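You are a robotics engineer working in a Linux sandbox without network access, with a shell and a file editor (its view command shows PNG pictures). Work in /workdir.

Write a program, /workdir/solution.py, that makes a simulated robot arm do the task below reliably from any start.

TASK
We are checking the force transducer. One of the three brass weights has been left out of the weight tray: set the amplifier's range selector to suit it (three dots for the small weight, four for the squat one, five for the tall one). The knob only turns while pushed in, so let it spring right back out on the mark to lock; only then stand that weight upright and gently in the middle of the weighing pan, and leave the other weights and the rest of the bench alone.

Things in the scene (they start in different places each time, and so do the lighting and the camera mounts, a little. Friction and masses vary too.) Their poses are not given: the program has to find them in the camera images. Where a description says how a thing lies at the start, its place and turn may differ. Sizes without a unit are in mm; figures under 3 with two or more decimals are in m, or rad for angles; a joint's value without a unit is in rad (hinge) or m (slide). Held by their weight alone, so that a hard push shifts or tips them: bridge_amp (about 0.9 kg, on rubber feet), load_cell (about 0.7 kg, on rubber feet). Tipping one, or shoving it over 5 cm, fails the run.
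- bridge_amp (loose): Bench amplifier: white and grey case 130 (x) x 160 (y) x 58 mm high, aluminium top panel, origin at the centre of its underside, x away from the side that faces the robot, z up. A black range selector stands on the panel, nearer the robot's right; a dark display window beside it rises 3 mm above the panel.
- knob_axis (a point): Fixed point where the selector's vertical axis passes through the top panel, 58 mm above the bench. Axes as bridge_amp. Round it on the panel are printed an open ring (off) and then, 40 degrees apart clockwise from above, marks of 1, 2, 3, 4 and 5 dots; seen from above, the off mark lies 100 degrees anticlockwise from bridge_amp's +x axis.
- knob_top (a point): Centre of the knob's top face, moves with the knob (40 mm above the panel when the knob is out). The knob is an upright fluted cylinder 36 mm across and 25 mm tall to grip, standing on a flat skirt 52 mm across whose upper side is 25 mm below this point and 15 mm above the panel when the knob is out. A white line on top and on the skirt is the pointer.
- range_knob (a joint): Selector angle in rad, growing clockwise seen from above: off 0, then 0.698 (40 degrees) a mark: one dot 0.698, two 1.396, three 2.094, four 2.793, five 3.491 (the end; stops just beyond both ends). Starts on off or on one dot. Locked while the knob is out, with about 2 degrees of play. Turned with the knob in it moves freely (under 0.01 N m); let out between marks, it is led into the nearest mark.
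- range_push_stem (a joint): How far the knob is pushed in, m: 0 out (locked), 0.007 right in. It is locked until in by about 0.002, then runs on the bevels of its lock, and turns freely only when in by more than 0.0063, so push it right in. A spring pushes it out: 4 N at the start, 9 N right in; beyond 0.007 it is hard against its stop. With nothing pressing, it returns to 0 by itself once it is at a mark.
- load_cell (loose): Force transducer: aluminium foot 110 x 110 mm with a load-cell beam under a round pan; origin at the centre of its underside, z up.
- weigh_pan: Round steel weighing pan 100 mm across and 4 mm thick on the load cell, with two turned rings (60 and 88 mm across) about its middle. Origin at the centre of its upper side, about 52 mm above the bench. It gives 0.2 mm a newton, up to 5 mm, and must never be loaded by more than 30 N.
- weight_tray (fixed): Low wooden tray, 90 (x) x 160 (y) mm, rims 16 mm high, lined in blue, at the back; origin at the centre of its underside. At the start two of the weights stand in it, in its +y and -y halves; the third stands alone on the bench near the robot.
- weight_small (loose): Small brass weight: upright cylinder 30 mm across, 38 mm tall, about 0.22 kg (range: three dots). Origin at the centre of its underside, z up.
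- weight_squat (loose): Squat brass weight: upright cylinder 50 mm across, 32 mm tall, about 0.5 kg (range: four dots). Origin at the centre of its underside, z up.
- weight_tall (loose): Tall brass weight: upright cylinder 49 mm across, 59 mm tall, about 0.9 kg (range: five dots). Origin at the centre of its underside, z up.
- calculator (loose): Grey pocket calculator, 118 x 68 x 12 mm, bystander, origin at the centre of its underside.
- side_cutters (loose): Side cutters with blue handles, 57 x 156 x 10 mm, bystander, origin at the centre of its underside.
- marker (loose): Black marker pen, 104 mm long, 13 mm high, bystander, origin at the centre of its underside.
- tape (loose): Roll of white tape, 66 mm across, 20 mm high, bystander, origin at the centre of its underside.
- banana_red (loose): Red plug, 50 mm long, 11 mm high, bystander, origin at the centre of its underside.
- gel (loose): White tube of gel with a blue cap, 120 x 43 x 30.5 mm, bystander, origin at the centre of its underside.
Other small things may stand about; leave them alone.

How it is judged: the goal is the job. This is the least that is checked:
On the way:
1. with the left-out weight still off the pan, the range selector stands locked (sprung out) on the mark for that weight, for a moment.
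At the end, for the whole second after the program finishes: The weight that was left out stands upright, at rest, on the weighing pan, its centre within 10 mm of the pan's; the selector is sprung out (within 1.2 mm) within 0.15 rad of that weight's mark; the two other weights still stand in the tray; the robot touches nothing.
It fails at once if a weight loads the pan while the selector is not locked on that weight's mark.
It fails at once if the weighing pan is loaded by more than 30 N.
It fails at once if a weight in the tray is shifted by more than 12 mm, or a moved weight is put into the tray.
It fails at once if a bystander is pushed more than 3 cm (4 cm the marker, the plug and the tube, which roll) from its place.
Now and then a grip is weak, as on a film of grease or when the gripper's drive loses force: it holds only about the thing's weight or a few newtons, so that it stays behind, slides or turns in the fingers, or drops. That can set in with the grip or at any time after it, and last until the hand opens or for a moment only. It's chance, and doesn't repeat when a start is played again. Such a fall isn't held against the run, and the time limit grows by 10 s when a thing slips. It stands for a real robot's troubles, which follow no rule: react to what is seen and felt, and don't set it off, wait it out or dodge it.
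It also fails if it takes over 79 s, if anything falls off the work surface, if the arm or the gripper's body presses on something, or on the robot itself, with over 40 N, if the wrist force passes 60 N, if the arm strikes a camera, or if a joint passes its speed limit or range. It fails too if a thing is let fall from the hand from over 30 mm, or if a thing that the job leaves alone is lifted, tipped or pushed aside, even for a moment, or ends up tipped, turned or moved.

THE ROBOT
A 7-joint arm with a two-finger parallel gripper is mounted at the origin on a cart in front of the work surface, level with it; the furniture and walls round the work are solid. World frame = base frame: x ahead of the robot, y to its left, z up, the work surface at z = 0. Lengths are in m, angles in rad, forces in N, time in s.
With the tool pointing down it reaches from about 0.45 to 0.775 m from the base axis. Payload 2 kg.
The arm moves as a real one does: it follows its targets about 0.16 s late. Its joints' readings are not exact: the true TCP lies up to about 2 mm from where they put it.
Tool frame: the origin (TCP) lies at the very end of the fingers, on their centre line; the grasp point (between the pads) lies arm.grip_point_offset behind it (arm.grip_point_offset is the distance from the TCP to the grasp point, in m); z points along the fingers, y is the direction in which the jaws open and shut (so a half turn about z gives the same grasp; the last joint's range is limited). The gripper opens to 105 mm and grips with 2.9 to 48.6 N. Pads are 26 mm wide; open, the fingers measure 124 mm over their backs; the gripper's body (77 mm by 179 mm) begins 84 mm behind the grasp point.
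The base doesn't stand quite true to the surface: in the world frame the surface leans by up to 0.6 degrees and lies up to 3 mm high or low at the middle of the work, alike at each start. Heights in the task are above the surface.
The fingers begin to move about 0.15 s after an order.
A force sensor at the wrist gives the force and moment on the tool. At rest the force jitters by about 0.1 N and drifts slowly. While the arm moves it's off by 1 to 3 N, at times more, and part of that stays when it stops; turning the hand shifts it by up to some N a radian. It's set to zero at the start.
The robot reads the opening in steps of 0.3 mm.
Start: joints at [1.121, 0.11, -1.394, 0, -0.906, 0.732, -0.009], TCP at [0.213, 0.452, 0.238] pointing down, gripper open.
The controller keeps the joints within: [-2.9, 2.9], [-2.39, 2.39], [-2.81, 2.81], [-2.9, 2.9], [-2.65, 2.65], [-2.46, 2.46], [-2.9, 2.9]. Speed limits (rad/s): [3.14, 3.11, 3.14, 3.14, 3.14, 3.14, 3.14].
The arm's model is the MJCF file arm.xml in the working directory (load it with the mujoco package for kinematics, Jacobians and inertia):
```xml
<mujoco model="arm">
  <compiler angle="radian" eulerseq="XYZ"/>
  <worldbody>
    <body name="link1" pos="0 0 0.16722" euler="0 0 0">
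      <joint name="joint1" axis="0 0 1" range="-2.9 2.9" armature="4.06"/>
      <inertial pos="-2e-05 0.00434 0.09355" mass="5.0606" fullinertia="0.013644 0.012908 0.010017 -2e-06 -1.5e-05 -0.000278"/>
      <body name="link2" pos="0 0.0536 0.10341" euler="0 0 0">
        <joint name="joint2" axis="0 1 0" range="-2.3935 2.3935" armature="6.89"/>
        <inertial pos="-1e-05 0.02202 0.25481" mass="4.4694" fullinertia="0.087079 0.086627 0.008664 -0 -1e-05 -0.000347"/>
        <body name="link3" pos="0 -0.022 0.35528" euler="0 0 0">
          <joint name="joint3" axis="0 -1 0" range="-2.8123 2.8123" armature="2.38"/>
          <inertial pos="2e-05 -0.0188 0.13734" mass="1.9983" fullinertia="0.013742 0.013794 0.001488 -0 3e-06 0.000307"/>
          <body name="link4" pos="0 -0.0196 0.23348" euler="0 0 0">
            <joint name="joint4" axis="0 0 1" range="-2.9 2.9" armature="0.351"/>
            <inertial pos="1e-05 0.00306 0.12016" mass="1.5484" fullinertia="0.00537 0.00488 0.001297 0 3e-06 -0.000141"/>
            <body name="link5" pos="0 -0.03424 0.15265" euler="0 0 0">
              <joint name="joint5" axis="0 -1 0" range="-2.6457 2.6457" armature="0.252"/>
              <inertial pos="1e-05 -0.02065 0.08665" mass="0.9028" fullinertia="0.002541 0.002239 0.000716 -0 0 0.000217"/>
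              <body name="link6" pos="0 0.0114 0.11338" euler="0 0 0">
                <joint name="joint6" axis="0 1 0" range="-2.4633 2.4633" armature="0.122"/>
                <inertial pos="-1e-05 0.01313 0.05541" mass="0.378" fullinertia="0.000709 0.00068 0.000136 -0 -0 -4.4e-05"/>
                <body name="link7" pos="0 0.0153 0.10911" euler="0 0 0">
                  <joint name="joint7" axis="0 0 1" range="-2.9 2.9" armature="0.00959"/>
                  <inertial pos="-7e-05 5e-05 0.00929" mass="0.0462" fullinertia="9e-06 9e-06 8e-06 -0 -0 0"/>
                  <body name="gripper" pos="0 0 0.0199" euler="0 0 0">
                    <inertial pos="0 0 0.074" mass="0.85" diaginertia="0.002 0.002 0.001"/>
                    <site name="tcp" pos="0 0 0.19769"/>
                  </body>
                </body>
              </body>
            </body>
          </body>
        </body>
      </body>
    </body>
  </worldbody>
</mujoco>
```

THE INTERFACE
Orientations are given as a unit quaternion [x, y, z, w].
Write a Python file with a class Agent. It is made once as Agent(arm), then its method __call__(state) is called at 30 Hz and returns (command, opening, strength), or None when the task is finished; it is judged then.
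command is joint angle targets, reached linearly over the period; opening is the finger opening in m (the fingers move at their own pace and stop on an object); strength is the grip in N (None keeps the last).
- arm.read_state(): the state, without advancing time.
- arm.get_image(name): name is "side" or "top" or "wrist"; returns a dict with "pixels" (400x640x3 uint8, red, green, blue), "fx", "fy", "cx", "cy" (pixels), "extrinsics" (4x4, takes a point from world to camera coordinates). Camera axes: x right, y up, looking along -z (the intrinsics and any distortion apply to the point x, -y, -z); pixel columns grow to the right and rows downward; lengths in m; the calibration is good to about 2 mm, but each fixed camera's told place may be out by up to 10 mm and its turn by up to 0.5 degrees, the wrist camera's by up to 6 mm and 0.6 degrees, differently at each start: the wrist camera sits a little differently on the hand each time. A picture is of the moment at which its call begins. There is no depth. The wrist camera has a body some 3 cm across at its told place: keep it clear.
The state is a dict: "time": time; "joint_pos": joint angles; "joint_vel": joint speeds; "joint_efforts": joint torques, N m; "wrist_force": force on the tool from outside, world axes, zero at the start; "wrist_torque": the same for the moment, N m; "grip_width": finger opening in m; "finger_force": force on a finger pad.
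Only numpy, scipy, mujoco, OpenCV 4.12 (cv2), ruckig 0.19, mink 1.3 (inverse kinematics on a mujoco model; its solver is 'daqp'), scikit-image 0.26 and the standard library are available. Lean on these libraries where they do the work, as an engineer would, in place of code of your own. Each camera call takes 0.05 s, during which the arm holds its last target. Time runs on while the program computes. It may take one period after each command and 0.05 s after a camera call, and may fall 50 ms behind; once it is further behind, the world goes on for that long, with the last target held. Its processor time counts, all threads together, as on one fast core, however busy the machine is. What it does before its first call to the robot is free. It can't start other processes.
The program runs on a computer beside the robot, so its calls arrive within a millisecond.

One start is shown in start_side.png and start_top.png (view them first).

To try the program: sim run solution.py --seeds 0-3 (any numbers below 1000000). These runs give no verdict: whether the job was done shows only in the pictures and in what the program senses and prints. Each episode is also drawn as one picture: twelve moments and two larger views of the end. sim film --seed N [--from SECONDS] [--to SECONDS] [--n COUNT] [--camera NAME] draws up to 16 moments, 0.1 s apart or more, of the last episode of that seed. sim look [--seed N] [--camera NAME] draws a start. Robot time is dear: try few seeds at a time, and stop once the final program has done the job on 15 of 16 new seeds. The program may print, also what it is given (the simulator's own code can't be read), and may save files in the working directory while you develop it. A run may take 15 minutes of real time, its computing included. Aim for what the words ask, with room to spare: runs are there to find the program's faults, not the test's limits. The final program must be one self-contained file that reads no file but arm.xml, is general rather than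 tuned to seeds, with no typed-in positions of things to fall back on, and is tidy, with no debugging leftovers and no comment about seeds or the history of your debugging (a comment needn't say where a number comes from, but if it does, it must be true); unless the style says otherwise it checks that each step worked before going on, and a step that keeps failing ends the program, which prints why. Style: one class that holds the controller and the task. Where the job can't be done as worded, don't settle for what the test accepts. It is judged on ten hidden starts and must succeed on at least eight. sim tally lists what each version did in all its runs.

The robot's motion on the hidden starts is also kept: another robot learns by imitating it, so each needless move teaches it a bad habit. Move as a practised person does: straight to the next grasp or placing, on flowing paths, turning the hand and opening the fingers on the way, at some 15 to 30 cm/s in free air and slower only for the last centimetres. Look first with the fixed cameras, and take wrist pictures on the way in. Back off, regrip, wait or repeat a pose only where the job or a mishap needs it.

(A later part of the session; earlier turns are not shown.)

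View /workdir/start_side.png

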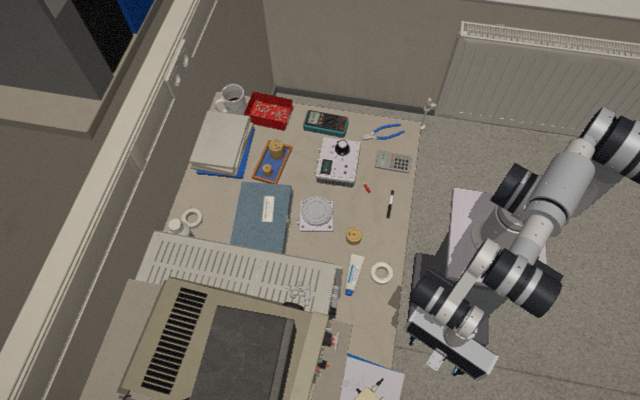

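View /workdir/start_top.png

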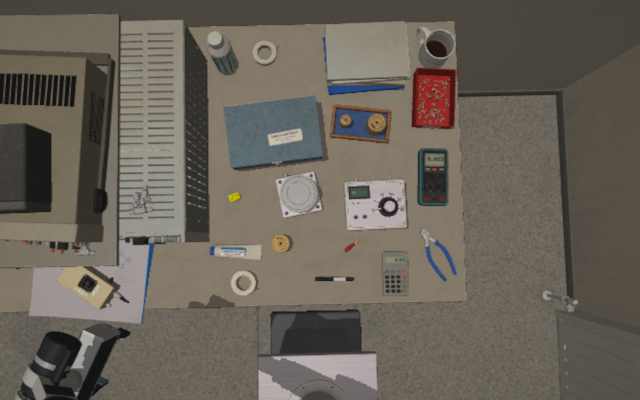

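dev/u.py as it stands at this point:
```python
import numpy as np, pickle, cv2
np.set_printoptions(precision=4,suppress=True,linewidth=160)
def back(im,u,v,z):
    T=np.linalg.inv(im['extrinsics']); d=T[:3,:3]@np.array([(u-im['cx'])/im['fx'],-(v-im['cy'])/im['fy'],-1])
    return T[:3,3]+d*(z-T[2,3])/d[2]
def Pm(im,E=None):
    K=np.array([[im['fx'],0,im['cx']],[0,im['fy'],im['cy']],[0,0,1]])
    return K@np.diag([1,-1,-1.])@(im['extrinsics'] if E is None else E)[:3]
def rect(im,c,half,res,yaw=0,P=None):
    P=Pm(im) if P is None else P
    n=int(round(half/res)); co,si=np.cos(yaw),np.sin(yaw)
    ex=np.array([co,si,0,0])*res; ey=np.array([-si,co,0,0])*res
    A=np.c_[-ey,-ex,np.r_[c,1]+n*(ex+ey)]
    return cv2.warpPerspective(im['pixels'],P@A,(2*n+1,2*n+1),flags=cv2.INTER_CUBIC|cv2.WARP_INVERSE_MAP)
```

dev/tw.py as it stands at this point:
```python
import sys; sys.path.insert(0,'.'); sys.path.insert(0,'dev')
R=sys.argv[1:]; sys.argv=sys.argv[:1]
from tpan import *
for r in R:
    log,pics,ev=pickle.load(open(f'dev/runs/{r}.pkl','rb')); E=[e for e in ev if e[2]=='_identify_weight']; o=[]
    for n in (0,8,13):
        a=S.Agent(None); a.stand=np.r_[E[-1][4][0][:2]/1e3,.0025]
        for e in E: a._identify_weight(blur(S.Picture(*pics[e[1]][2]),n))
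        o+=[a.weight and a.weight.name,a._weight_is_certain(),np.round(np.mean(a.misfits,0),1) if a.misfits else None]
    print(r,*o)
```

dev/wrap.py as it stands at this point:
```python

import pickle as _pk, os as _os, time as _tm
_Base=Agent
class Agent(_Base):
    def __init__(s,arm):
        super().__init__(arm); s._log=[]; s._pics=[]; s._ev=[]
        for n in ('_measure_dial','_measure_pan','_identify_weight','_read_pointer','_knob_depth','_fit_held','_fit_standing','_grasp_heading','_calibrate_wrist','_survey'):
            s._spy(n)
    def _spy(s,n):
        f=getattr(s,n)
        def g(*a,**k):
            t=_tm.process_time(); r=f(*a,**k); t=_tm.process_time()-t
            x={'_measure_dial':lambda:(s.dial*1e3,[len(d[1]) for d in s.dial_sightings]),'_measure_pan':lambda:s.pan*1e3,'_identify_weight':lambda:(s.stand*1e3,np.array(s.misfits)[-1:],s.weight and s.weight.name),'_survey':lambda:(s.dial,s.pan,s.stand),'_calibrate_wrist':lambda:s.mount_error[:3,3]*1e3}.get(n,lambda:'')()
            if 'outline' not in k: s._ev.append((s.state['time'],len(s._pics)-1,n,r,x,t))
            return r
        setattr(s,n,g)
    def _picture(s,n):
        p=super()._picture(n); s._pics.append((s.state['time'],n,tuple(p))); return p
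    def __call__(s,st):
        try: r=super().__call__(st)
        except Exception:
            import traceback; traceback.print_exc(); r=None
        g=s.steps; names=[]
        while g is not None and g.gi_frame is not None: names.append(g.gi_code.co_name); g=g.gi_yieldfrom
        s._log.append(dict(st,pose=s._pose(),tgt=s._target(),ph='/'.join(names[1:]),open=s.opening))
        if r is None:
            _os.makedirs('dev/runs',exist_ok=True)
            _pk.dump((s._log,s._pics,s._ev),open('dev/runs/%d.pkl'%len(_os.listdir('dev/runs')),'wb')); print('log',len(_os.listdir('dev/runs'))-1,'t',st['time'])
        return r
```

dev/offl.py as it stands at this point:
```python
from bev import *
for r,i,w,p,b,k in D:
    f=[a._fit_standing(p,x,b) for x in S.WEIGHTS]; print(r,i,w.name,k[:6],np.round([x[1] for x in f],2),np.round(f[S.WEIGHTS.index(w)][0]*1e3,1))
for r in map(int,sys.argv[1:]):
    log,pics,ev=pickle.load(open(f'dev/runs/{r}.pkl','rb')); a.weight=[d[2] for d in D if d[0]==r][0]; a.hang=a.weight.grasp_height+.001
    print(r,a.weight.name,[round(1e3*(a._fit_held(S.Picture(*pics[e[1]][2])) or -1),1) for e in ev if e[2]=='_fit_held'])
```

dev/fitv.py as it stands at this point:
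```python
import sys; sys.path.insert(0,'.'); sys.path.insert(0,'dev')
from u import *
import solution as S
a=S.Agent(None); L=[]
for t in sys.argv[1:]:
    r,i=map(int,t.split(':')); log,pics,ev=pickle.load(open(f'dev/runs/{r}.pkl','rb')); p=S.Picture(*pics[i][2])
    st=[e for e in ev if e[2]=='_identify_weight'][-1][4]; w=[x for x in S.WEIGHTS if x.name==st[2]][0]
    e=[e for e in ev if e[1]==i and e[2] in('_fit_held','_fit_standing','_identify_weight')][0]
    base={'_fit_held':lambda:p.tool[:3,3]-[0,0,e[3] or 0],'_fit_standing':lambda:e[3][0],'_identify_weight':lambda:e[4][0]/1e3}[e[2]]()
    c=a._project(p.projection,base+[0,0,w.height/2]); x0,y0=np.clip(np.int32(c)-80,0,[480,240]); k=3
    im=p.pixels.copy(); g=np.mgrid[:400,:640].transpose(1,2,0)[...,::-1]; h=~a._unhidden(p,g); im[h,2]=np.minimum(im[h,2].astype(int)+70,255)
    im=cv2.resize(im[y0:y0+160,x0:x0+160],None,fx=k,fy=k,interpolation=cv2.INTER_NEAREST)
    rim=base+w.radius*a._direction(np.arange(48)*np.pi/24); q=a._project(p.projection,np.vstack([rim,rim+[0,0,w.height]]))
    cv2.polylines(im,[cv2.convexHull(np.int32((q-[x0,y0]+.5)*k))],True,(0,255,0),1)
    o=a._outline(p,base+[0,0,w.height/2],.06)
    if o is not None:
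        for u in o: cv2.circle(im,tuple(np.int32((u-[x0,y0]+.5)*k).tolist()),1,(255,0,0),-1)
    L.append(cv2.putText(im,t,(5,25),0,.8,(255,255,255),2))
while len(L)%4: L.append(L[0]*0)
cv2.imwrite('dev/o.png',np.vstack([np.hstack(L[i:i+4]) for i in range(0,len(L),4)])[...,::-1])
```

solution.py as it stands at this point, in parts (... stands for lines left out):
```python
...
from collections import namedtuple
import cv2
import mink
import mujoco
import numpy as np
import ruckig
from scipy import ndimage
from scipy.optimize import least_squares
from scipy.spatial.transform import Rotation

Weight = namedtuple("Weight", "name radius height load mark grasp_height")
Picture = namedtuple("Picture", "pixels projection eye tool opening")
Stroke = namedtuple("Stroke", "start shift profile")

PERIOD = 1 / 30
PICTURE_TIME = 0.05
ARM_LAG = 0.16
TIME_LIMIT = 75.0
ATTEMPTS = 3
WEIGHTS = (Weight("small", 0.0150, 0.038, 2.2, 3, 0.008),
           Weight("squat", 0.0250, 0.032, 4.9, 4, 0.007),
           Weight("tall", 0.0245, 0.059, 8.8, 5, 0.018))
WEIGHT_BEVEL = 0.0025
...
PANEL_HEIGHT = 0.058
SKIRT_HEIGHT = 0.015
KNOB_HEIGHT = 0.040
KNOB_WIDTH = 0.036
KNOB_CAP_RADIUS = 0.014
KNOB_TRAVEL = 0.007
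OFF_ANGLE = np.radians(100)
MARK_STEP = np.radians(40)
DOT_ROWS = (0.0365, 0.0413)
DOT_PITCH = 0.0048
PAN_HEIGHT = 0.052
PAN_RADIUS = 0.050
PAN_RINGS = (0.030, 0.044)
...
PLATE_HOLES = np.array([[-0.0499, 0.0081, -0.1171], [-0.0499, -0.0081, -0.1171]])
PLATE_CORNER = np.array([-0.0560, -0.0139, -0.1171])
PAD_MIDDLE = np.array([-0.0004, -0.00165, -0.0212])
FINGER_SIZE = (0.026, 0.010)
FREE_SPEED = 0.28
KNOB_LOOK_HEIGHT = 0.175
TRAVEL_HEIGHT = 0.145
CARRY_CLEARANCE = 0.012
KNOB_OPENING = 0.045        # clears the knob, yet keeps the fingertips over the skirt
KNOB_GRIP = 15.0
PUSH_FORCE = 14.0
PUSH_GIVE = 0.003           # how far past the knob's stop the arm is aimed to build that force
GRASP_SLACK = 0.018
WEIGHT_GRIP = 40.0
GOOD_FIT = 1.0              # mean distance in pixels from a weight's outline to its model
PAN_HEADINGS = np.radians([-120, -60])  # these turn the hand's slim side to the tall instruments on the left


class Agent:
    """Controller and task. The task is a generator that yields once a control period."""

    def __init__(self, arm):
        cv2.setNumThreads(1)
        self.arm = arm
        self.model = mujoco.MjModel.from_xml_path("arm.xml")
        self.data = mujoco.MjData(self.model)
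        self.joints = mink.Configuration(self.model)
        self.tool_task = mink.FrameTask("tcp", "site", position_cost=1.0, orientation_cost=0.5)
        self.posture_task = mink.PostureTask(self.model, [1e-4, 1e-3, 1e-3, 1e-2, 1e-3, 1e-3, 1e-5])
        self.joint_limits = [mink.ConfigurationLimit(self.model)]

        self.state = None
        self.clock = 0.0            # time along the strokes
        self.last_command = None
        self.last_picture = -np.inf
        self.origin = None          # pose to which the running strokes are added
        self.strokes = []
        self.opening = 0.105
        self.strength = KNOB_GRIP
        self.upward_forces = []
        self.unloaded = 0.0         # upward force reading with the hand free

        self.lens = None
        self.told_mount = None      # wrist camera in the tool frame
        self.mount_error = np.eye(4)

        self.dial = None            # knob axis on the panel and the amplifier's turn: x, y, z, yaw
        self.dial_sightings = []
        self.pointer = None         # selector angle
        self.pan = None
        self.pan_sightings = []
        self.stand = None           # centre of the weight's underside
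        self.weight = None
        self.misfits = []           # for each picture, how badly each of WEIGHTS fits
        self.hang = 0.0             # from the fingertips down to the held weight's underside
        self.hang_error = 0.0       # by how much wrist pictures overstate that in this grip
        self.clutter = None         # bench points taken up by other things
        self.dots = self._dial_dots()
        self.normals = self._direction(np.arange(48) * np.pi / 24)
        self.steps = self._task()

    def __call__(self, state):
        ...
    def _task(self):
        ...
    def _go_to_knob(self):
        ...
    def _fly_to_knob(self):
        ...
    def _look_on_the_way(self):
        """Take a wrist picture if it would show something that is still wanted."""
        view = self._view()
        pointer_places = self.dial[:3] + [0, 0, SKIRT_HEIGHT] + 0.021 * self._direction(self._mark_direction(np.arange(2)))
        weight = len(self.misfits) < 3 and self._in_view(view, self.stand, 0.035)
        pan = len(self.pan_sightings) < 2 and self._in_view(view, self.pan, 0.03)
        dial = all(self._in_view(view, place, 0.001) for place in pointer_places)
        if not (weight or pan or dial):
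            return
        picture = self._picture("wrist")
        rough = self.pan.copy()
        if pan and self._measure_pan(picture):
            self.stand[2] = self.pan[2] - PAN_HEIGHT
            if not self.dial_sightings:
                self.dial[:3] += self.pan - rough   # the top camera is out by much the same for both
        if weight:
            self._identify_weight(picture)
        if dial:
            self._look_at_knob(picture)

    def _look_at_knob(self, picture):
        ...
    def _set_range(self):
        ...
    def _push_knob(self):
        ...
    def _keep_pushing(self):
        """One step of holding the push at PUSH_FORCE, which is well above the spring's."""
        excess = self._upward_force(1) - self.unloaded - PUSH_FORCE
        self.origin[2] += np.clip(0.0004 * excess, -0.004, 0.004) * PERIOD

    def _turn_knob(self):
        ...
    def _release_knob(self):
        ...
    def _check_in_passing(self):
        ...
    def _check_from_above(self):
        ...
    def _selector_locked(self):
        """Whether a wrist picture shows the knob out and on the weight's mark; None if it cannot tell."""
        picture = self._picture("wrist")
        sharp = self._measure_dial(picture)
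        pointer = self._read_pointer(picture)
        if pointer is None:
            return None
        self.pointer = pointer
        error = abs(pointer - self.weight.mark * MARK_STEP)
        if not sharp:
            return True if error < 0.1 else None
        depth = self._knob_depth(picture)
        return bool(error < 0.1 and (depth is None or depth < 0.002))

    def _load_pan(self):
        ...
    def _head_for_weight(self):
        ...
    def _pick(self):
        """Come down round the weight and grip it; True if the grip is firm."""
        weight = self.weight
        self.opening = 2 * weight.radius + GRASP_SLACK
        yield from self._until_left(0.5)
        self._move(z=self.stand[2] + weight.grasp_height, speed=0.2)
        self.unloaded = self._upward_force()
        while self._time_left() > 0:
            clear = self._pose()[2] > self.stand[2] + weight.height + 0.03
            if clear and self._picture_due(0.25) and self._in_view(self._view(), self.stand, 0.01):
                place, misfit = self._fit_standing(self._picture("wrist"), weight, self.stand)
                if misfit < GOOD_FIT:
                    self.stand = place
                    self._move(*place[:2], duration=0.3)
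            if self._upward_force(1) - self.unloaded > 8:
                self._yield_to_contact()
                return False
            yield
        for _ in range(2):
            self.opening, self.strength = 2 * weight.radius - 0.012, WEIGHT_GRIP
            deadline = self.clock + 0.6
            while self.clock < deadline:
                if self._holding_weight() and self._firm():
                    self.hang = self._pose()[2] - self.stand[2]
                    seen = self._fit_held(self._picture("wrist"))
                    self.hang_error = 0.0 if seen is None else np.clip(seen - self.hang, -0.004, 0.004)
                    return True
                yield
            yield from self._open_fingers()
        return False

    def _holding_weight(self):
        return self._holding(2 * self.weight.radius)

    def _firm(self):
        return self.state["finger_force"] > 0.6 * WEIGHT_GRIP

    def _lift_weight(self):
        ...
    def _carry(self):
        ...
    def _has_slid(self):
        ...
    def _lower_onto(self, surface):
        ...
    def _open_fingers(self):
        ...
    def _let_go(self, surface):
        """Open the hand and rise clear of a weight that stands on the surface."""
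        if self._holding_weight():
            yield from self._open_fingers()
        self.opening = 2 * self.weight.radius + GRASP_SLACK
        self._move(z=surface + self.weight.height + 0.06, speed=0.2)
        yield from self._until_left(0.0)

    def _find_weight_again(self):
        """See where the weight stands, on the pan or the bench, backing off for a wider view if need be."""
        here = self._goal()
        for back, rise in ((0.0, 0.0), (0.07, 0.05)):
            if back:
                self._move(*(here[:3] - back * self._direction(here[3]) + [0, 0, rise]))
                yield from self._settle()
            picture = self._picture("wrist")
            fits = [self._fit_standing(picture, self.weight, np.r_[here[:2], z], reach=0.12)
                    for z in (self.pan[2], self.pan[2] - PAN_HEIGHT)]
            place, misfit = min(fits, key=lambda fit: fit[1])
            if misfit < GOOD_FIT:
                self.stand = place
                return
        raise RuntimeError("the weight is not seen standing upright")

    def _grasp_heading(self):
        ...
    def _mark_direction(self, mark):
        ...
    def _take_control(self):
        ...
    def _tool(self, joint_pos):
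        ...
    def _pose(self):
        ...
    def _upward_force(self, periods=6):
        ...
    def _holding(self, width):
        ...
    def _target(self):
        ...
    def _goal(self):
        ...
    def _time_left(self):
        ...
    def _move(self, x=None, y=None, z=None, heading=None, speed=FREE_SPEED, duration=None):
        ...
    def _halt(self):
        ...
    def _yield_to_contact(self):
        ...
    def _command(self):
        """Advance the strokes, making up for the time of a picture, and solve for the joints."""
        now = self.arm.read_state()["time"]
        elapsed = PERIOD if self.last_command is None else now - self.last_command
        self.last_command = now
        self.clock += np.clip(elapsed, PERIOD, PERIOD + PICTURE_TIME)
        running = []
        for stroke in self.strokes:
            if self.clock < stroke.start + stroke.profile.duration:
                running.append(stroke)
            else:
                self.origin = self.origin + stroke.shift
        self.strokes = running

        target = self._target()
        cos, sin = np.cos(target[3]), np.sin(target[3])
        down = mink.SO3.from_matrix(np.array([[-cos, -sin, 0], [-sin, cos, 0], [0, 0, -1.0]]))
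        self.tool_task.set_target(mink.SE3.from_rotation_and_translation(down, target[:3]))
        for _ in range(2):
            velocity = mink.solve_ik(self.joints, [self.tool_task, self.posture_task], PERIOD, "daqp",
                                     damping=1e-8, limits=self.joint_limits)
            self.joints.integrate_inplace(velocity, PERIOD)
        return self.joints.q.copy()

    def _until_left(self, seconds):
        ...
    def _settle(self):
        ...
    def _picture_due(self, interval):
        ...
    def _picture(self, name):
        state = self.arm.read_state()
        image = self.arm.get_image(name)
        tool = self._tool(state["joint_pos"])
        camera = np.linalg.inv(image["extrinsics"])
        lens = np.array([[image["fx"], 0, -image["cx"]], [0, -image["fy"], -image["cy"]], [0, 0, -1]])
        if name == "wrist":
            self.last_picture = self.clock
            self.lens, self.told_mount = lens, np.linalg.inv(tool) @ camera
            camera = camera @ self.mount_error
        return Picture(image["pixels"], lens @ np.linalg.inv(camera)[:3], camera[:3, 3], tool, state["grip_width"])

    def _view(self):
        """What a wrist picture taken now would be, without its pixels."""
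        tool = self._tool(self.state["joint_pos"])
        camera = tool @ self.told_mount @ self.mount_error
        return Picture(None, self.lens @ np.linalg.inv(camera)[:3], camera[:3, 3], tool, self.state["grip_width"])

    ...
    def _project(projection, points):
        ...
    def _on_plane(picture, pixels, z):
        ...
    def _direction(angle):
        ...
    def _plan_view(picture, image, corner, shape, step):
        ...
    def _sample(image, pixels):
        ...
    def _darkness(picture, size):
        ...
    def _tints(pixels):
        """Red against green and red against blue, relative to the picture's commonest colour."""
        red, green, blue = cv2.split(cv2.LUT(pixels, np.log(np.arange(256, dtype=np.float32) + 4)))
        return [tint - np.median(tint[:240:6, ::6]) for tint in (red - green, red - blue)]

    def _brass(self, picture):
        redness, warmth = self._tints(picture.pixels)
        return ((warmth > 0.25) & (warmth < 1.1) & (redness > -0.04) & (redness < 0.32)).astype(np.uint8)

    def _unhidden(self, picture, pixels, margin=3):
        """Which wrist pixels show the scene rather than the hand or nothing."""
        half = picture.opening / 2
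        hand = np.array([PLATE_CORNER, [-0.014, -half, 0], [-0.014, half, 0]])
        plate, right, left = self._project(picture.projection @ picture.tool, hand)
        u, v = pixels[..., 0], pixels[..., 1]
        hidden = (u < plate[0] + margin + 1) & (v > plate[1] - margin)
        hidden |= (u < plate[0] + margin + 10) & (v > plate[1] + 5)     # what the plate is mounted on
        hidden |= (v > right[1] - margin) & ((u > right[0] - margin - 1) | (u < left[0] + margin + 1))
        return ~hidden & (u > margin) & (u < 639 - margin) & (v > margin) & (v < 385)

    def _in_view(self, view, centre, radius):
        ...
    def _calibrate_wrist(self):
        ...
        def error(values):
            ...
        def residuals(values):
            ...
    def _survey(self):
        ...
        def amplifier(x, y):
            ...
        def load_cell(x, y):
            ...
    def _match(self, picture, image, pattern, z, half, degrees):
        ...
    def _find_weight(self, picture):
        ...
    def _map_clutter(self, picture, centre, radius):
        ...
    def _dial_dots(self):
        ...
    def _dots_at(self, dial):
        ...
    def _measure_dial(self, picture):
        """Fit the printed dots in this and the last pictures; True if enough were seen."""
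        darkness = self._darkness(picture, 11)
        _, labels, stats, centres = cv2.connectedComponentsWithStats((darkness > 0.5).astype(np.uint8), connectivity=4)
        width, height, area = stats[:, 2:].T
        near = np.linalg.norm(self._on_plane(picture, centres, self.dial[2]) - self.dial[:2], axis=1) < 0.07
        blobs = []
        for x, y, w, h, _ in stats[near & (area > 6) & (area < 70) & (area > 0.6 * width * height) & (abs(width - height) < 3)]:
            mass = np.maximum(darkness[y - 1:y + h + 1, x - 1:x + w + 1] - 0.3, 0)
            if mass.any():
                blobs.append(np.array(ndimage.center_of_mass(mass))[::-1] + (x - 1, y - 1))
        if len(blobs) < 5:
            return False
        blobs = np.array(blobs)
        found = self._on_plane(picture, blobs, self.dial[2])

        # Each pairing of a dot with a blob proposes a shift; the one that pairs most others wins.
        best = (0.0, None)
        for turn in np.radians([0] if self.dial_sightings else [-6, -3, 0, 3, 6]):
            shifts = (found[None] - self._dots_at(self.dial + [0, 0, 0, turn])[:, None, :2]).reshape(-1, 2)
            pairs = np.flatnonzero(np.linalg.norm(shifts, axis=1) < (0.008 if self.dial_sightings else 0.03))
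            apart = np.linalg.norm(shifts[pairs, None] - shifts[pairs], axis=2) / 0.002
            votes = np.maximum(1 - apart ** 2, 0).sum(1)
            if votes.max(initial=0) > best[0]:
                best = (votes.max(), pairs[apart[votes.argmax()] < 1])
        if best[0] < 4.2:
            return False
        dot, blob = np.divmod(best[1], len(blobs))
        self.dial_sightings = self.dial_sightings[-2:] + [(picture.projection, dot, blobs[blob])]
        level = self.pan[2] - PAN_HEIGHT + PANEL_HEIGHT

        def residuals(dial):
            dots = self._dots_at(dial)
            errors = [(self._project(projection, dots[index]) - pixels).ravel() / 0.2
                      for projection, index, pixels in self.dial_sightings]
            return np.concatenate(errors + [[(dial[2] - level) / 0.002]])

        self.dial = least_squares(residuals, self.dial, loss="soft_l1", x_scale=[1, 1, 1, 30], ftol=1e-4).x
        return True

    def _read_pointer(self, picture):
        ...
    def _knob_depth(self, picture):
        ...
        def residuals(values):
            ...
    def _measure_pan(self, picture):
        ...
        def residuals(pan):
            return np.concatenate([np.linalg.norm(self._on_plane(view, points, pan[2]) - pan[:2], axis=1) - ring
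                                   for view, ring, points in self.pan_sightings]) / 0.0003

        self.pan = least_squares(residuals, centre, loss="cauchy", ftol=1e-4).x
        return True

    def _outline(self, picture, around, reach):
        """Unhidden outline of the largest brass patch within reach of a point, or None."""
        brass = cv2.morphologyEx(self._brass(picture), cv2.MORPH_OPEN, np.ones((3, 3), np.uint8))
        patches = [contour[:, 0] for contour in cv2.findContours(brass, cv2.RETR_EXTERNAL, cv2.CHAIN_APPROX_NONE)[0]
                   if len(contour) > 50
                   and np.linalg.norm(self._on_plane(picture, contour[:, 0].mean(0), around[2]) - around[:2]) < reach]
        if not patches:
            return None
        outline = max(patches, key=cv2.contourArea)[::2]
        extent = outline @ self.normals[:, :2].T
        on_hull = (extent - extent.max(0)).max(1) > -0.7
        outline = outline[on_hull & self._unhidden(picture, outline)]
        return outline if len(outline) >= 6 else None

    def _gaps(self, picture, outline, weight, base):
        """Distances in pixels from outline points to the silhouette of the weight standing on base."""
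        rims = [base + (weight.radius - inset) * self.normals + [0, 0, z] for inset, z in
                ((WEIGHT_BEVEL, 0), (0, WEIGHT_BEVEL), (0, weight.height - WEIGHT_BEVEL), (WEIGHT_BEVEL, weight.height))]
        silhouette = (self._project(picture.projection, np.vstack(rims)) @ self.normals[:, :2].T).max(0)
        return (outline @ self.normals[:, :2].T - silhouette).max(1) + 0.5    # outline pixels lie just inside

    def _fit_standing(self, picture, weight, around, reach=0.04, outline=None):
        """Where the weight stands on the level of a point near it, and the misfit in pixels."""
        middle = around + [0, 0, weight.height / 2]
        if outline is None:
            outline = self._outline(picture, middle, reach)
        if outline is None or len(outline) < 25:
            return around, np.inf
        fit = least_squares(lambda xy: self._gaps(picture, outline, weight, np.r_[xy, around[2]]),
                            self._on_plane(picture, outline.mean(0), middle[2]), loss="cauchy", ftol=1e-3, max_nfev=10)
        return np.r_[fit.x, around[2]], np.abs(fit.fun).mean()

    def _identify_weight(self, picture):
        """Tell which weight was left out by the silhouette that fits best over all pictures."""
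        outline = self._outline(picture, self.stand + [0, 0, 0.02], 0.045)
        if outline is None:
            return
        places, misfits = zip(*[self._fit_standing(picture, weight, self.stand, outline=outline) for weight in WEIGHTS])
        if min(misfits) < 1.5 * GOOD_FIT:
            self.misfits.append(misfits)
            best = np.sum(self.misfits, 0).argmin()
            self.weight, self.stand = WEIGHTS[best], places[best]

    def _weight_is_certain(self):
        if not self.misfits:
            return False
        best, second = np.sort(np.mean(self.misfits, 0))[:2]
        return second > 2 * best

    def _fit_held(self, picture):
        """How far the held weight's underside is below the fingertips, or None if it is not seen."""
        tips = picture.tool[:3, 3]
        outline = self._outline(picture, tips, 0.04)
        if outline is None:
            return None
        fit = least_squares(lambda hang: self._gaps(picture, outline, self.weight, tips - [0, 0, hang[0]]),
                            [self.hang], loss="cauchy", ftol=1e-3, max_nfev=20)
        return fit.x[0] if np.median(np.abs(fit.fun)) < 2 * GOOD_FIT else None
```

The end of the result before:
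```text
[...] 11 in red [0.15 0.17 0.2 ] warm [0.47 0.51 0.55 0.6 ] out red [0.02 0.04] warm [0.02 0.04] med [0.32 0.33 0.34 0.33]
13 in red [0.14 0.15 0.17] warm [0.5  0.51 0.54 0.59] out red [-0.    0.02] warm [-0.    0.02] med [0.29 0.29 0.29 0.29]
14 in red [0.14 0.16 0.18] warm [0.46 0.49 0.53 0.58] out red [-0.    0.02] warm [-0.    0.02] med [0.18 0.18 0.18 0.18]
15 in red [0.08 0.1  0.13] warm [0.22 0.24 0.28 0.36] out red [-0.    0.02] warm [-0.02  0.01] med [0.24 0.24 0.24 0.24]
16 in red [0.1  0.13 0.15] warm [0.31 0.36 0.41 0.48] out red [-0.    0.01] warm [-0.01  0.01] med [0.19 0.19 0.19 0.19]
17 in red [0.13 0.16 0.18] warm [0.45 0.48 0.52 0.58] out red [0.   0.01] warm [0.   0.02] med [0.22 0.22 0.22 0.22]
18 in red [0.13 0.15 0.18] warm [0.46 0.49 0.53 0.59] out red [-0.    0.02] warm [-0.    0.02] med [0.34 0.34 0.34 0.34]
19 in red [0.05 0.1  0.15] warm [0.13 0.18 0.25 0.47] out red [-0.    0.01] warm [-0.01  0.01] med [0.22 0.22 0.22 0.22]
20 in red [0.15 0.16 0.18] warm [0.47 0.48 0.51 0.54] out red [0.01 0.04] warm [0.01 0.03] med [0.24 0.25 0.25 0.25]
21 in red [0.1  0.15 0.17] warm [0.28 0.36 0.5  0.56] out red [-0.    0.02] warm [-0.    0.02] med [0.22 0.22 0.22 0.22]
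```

```bash
cd /workdir; python - <<'E'
s=open('solution.py').read()
a=s.index('        """Red against green and red'); b=s.index("    def _unhidden")
s=s[:a]+'''        """Red against green and red against blue, relative to the bench, the warmest of the large areas."""
        red, green, blue = cv2.split(cv2.LUT(pixels, np.log(np.arange(256, dtype=np.float32) + 4)))
        return [tint - np.percentile(tint[:240:6, ::6], 75) for tint in (red - green, red - blue)]

    def _brass(self, picture):
        """Mask of what is brass-coloured. Glare pales brass, so the threshold follows the colour nearby."""
        redness, warmth = self._tints(picture.pixels)
        threshold = np.clip(0.45 * cv2.dilate(warmth, np.ones((5, 5))), 0.1, 0.25)
        brass = (warmth > threshold) & (warmth < 1.1) & (redness > -0.05) & (redness < 0.3)
        return cv2.morphologyEx(brass.astype(np.uint8), cv2.MORPH_CLOSE, np.ones((3, 3)))

'''+s[b:]
a=s.index("    def _outline(self"); b=s.index("    def _gaps(")
s=s[:a]+'''    def _outlines(self, picture, around, reach):
        """Unhidden convex outlines of the brass patches within reach of a point, the largest first."""
        brass = cv2.morphologyEx(self._brass(picture), cv2.MORPH_OPEN, np.ones((3, 3)))
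        patches = cv2.findContours(brass, cv2.RETR_EXTERNAL, cv2.CHAIN_APPROX_NONE)[0]
        outlines = []
        for patch in sorted((patch for patch in patches if len(patch) > 50), key=cv2.contourArea, reverse=True):
            outline = patch[::2, 0]
            if np.linalg.norm(self._on_plane(picture, outline.mean(0), around[2]) - around[:2]) < reach:
                extent = outline @ self.normals[:, :2].T
                on_hull = (extent - extent.max(0)).max(1) > -0.7
                outlines.append(outline[on_hull & self._unhidden(picture, outline)])
        return [outline for outline in outlines if len(outline) >= 8]

'''+s[b:]
a=s.index("    def _fit_standing(self"); b=s.index("    def _weight_is_certain")
s=s[:a]+'''    def _fit_standing(self, picture, outlines, weight, level):
        """Where the weight best fits an outline when it stands at a level, and the misfit in pixels."""
        fits = [(None, np.inf)]
        for outline in outlines[:3]:
            if len(outline) >= 25:
                fit = least_squares(lambda xy: self._gaps(picture, outline, weight, np.r_[xy, level]),
                                    self._on_plane(picture, outline.mean(0), level + weight.height / 2),
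                                    loss="cauchy", ftol=1e-3, max_nfev=15)
                fits.append((np.r_[fit.x, level], np.abs(fit.fun).mean()))
        return min(fits, key=lambda fit: fit[1])

    def _identify_weight(self, picture):
        """Tell which weight was left out by the silhouette that fits best over all pictures."""
        outlines = self._outlines(picture, self.stand + [0, 0, 0.02], 0.045)[:1]
        places, misfits = zip(*[self._fit_standing(picture, outlines, weight, self.stand[2]) for weight in WEIGHTS])
        if min(misfits) < GOOD_FIT:
            self.misfits.append(misfits)
            best = np.sum(self.misfits, 0).argmin()
            self.weight, self.stand = WEIGHTS[best], places[best]

'''+s[b:]
s=s.replace('''        outline = self._outline(picture, tips, 0.04)
        if outline is None:
            return None
''','''        outlines = self._outlines(picture, tips, 0.04)
        if not outlines:
            return None
''').replace("self._gaps(picture, outline, self.weight, tips","self._gaps(picture, outlines[0], self.weight, tips").replace("< 2 * GOOD_FIT else","< GOOD_FIT else")
s=s.replace("GOOD_FIT = 1.0 ","GOOD_FIT = 1.4 ")
a=s.index('''            clear = self._pose()[2] > self.stand[2] + weight.height + 0.03'''); b=s.index("            if self._upward_force(1) - self.unloaded > 8")
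s=s[:a]+'''            above = self._pose()[:3] - self.stand
            if above[2] > weight.height + 0.03 and np.hypot(*above[:2]) < 0.012 and self._picture_due(0.2):
                self._look_at_weight()
'''+s[b:]
s=s.replace('''    def _holding_weight(self):''','''    def _look_at_weight(self):
        """Correct the aim from a picture taken just above the weight."""
        picture = self._picture("wrist")
        outlines = self._outlines(picture, self.stand + [0, 0, 0.02], 0.04)
        place, misfit = self._fit_standing(picture, outlines, self.weight, self.stand[2])
        if misfit < GOOD_FIT:
            if not self.weight_touched:
                # Pictures taken in flight trail behind, by the same for the pan as for the weight.
                self.pan[:2] += place[:2] - self.stand[:2]
            self.stand = place
            self._move(*place[:2], duration=0.3)

    def _holding_weight(self):''')
s=s.replace('''        for _ in range(2):
            self.opening, self.strength = 2 * weight''','''        self.weight_touched = True
        for _ in range(2):
            self.opening, self.strength = 2 * weight''')
s=s.replace("        self.hang = 0.0  ","        self.weight_touched = False\n        self.hang = 0.0  ")
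a=s.index('''            picture = self._picture("wrist")
            fits = [self._fit_standing'''); b=s.index('''            place, misfit = min(fits, key=lambda fit: fit[1])
            if misfit < GOOD''')
s=s[:a]+'''            picture = self._picture("wrist")
            self.pan_sightings = []
            if self._in_view(picture, self.pan, 0.001):
                self._measure_pan(picture)
            outlines = self._outlines(picture, np.r_[here[:2], self.pan[2]], 0.12)
            fits = [self._fit_standing(picture, outlines, self.weight, level)
                    for level in (self.pan[2], self.pan[2] - PAN_HEIGHT)]
'''+s[b:]
s=s.replace('''        self._move(z=surface + self.weight.height + 0.06, speed=0.2)
        yield from self._until_left(0.0)''','''        self._move(z=surface + self.weight.height + 0.06, speed=0.2)
        yield from self._settle()''')
# speed-dependent trust in dial sightings
s=s.replace('"pixels projection eye tool opening")','"pixels projection eye tool opening speed")')
s=s.replace('''        return Picture(image["pixels"], lens @ np.linalg.inv(camera)[:3], camera[:3, 3], tool, state["grip_width"])''','''        earlier = self._tool(state["joint_pos"] - PERIOD * state["joint_vel"])
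        speed = np.linalg.norm(tool[:3, 3] - earlier[:3, 3]) / PERIOD
        return Picture(image["pixels"], lens @ np.linalg.inv(camera)[:3], camera[:3, 3], tool, state["grip_width"], speed)''')
s=s.replace('''camera[:3, 3], tool, self.state["grip_width"])''','''camera[:3, 3], tool, self.state["grip_width"], 0)''')
s=s.replace("[(picture.projection, dot, blobs[blob])]","[(picture, dot, blobs[blob])]")
s=s.replace('''            errors = [(self._project(projection, dots[index]) - pixels).ravel() / 0.2
                      for projection, index, pixels in self.dial_sightings]''','''            errors = [(self._project(view.projection, dots[index]) - pixels).ravel() / (0.2 + 4 * view.speed)
                      for view, index, pixels in self.dial_sightings]''')
s=s.replace('''"""Fit the printed dots in this and the last pictures; True if enough were seen."""''','''"""Fit the printed dots in the last pictures, trusting the slow ones most; True if enough were seen."""''')
s=s.replace('''        """One step of holding the push at PUSH_FORCE, which is well above the spring's."""
        excess = self._upward_force(1) - self.unloaded - PUSH_FORCE
''','''        """One step of holding the push at or a little over PUSH_FORCE, which is well above the spring's."""
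        push = self._upward_force(1) - self.unloaded
        excess = push - np.clip(push, PUSH_FORCE, 1.5 * PUSH_FORCE)
''')
open('solution.py','w').write(s)
w=open('dev/wrap.py').read()
w=w.replace("if 'outline' not in k:","if n!='_fit_standing' or __import__('sys')._getframe(1).f_code.co_name!='_identify_weight':")
open('dev/wrap.py','w').write(w)
E
sed -i 's/S.Picture(\*pics\[\(.*\)\]\[2\])/S.Picture(*(pics[\1][2]+(0,))[:6])/' dev/tpan.py dev/tw.py dev/fin.py dev/fitv.py; sed -i 's/o=a._outline(p,base+\[0,0,w.height\/2\],.06)/o=(a._outlines(p,base+[0,0,w.height\/2],.06)+[None])[0]/' dev/fitv.py
cat > dev/offl.py <<'E'
import sys; sys.path.insert(0,'.'); sys.path.insert(0,'dev')
from u import *
import solution as S
np.set_printoptions(precision=2)
a=S.Agent(None)
for r in sys.argv[1:]:
    log,pics,ev=pickle.load(open(f'dev/runs/{r}.pkl','rb')); g=lambda n:[e for e in ev if e[2]==n]; P=lambda i:S.Picture(*(pics[i][2]+(0,))[:6])
    w=a.weight=[x for x in S.WEIGHTS if x.name==g('_identify_weight')[-1][4][2]][0]; a.hang=w.grasp_height+.001; o=[]
    for i in sorted({e[1] for e in g('_fit_standing')}):
        p=P(i); O=a._outlines(p,np.r_[p.tool[:2,3],.03],.12); o.append(np.sort([a._fit_standing(p,O,w,z)[1] for z in (.002,.054)])[0])
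    print(r,w.name,np.array(o),np.array([1e3*(a._fit_held(P(e[1])) or np.nan) for e in g('_fit_held')]).round(1))
E
python dev/offl.py $(seq 0 21); python dev/tw.py $(seq 0 21); python dev/ttop.py | grep top | cut -c1-130 > dev/top.txt; grep -c '\] \[' dev/top.txt; grep -v '\] \[' dev/top.txt
```

View /workdir/dev/o.png

```text
0 small [0.24 0.31 0.3  0.25] [10.4 10.4 10.6 10.3 10.3 10.3]
1 small [0.29 0.3  0.3 ] [8.9 9.  9.  9.3]
2 tall [0.37 0.27 0.25 0.46] [18.7 18.4 18.1 18.4]
3 squat [0.37 0.29 0.27 0.25 0.3  0.27 0.29 0.52] [20.7  7.3  7.   6.9  6.9  7. ]
4 tall [0.46 0.3  0.28 0.23 0.2  0.22 0.3  0.27 0.26 0.27 0.33 0.46 0.38] [17.9 18.4 17.2 16.9 17.  17. ]
5 squat [0.35 0.24 0.27 0.41 0.58] [6.4 6.3 6.2 6.2]
6 squat [0.38 0.31 0.29 0.63] [7.4 7.4 7.1 7.  7.2 7.1]
7 tall [0.49 0.28 0.26 0.44] [17.9 18.3 18.1 18.1 18.1]
8 small [0.28 0.27 0.28] [9.  9.1 9.1 9.2 8.8]
9 small [0.44 0.28 0.31 0.31 0.31 0.32 0.31] [ 8.2 14.1  8.8  9.1  9.   8.3  8.9]
10 tall [0.28 0.24 0.29 0.49 0.55] [20.6 19.5 20.4 20.4 18.9]
11 squat [0.38 0.33 0.32 0.45 0.58] [7.4 7.8 7.7 7.6 7.8 7.6]
12 tall [] []
13 squat [0.33 0.24 0.22 0.5 ] [7.7 7.8 8.1 8.1 7.9 7.8]
14 small [0.36 0.27 0.37] [9.3 9.2 9.2 9.2 9.4 9.5]
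15 small [0.31 0.33 0.3  0.45] [9.8 9.6 9.8 9.8 9.4]
16 squat [0.26 0.3  0.28 0.44] [7.5 7.6 7.6 7.6 7.5]
17 tall [0.35 0.31 0.43] [18.3 18.6 18.2 18.1 18.5]
18 small [0.28 0.22 0.31] [8.6 8.7 8.8 8.4 8.4]
19 small [0.32 0.34 0.31 0.38 0.49] [8.4 8.4 8.3 8.4 7.8]
20 squat [0.47 0.39 0.23 0.31 0.45] [7.  7.3 7.1 7.2 7.3]
21 squat [0.85 0.72 0.59 0.6  0.46 0.71] [6.2 6.3 6.3 6.3 6.4 6.2]
0 small True [ 0.2  9.9 10.8] small True [ 0.6  9.1 10.9] None False None
1 small True [ 0.2 10.2 11. ] small True [ 0.8  9.5 11.2] None False None
2 tall True [15.3  2.5  0.3] tall True [15.5  2.8  0.5] tall True [16.3  4.1  1. ]
3 squat True [11.8  0.3  3.7] squat True [12.6  0.7  3.3] None False None
4 tall True [14.1  2.3  0.3] tall True [14.5  2.9  0.7] tall True [11.8  2.7  0.9]
5 squat True [12.   0.4  3.3] squat True [12.5  0.6  3.1] squat False [12.7  1.3  1.6]
6 squat True [11.8  0.3  3.7] squat True [12.6  0.7  3.3] None False None
7 tall True [14.1  2.3  0.3] tall True [14.5  2.9  0.7] tall True [11.8  2.7  0.9]
8 small True [ 0.3  9.6 10.7] small True [ 0.5  9.2 10.5] None False None
9 small True [ 0.3  9.6 11.2] small True [ 0.6  9.2 11.3] None False None
10 tall True [15.9  3.1  0.2] tall True [16.4  3.6  0.7] None False None
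11 squat True [11.   0.4  4. ] squat True [11.7  0.5  3.3] squat True [10.5  1.2  2.5]
12 tall True [14.4  3.1  0.8] tall True [14.9  3.6  1.1] tall True [12.2  3.1  1.1]
13 squat True [11.9  0.3  3.2] squat True [12.4  0.6  3. ] None False None
14 small True [ 0.3  9.2 10.4] small True [ 0.6 10.5  9.7] small True [1.2 7.2 8.9]
15 small True [ 0.3  8.8 11. ] small True [ 0.7  8.7 10.8] small True [ 1.2  8.  11.2]
16 squat True [12.   0.3  2.8] squat True [12.8  0.7  2.2] tall False [14.7  1.9  1.1]
17 tall True [14.7  3.3  0.9] tall True [15.4  3.8  1.1] tall True [12.8  3.6  1.3]
18 small True [ 0.3 10.  10.7] small True [ 0.5  9.8 10.7] None False None
19 small True [ 0.3 11.2 11.3] small True [ 0.7  9.8 12.6] None False None
20 squat True [12.   0.5  3.7] squat True [12.7  0.7  3.3] None False None
21 squat True [10.3  0.8  2.6] squat False [11.   1.   1.8] tall False [11.4  1.6  1.4]
38
```

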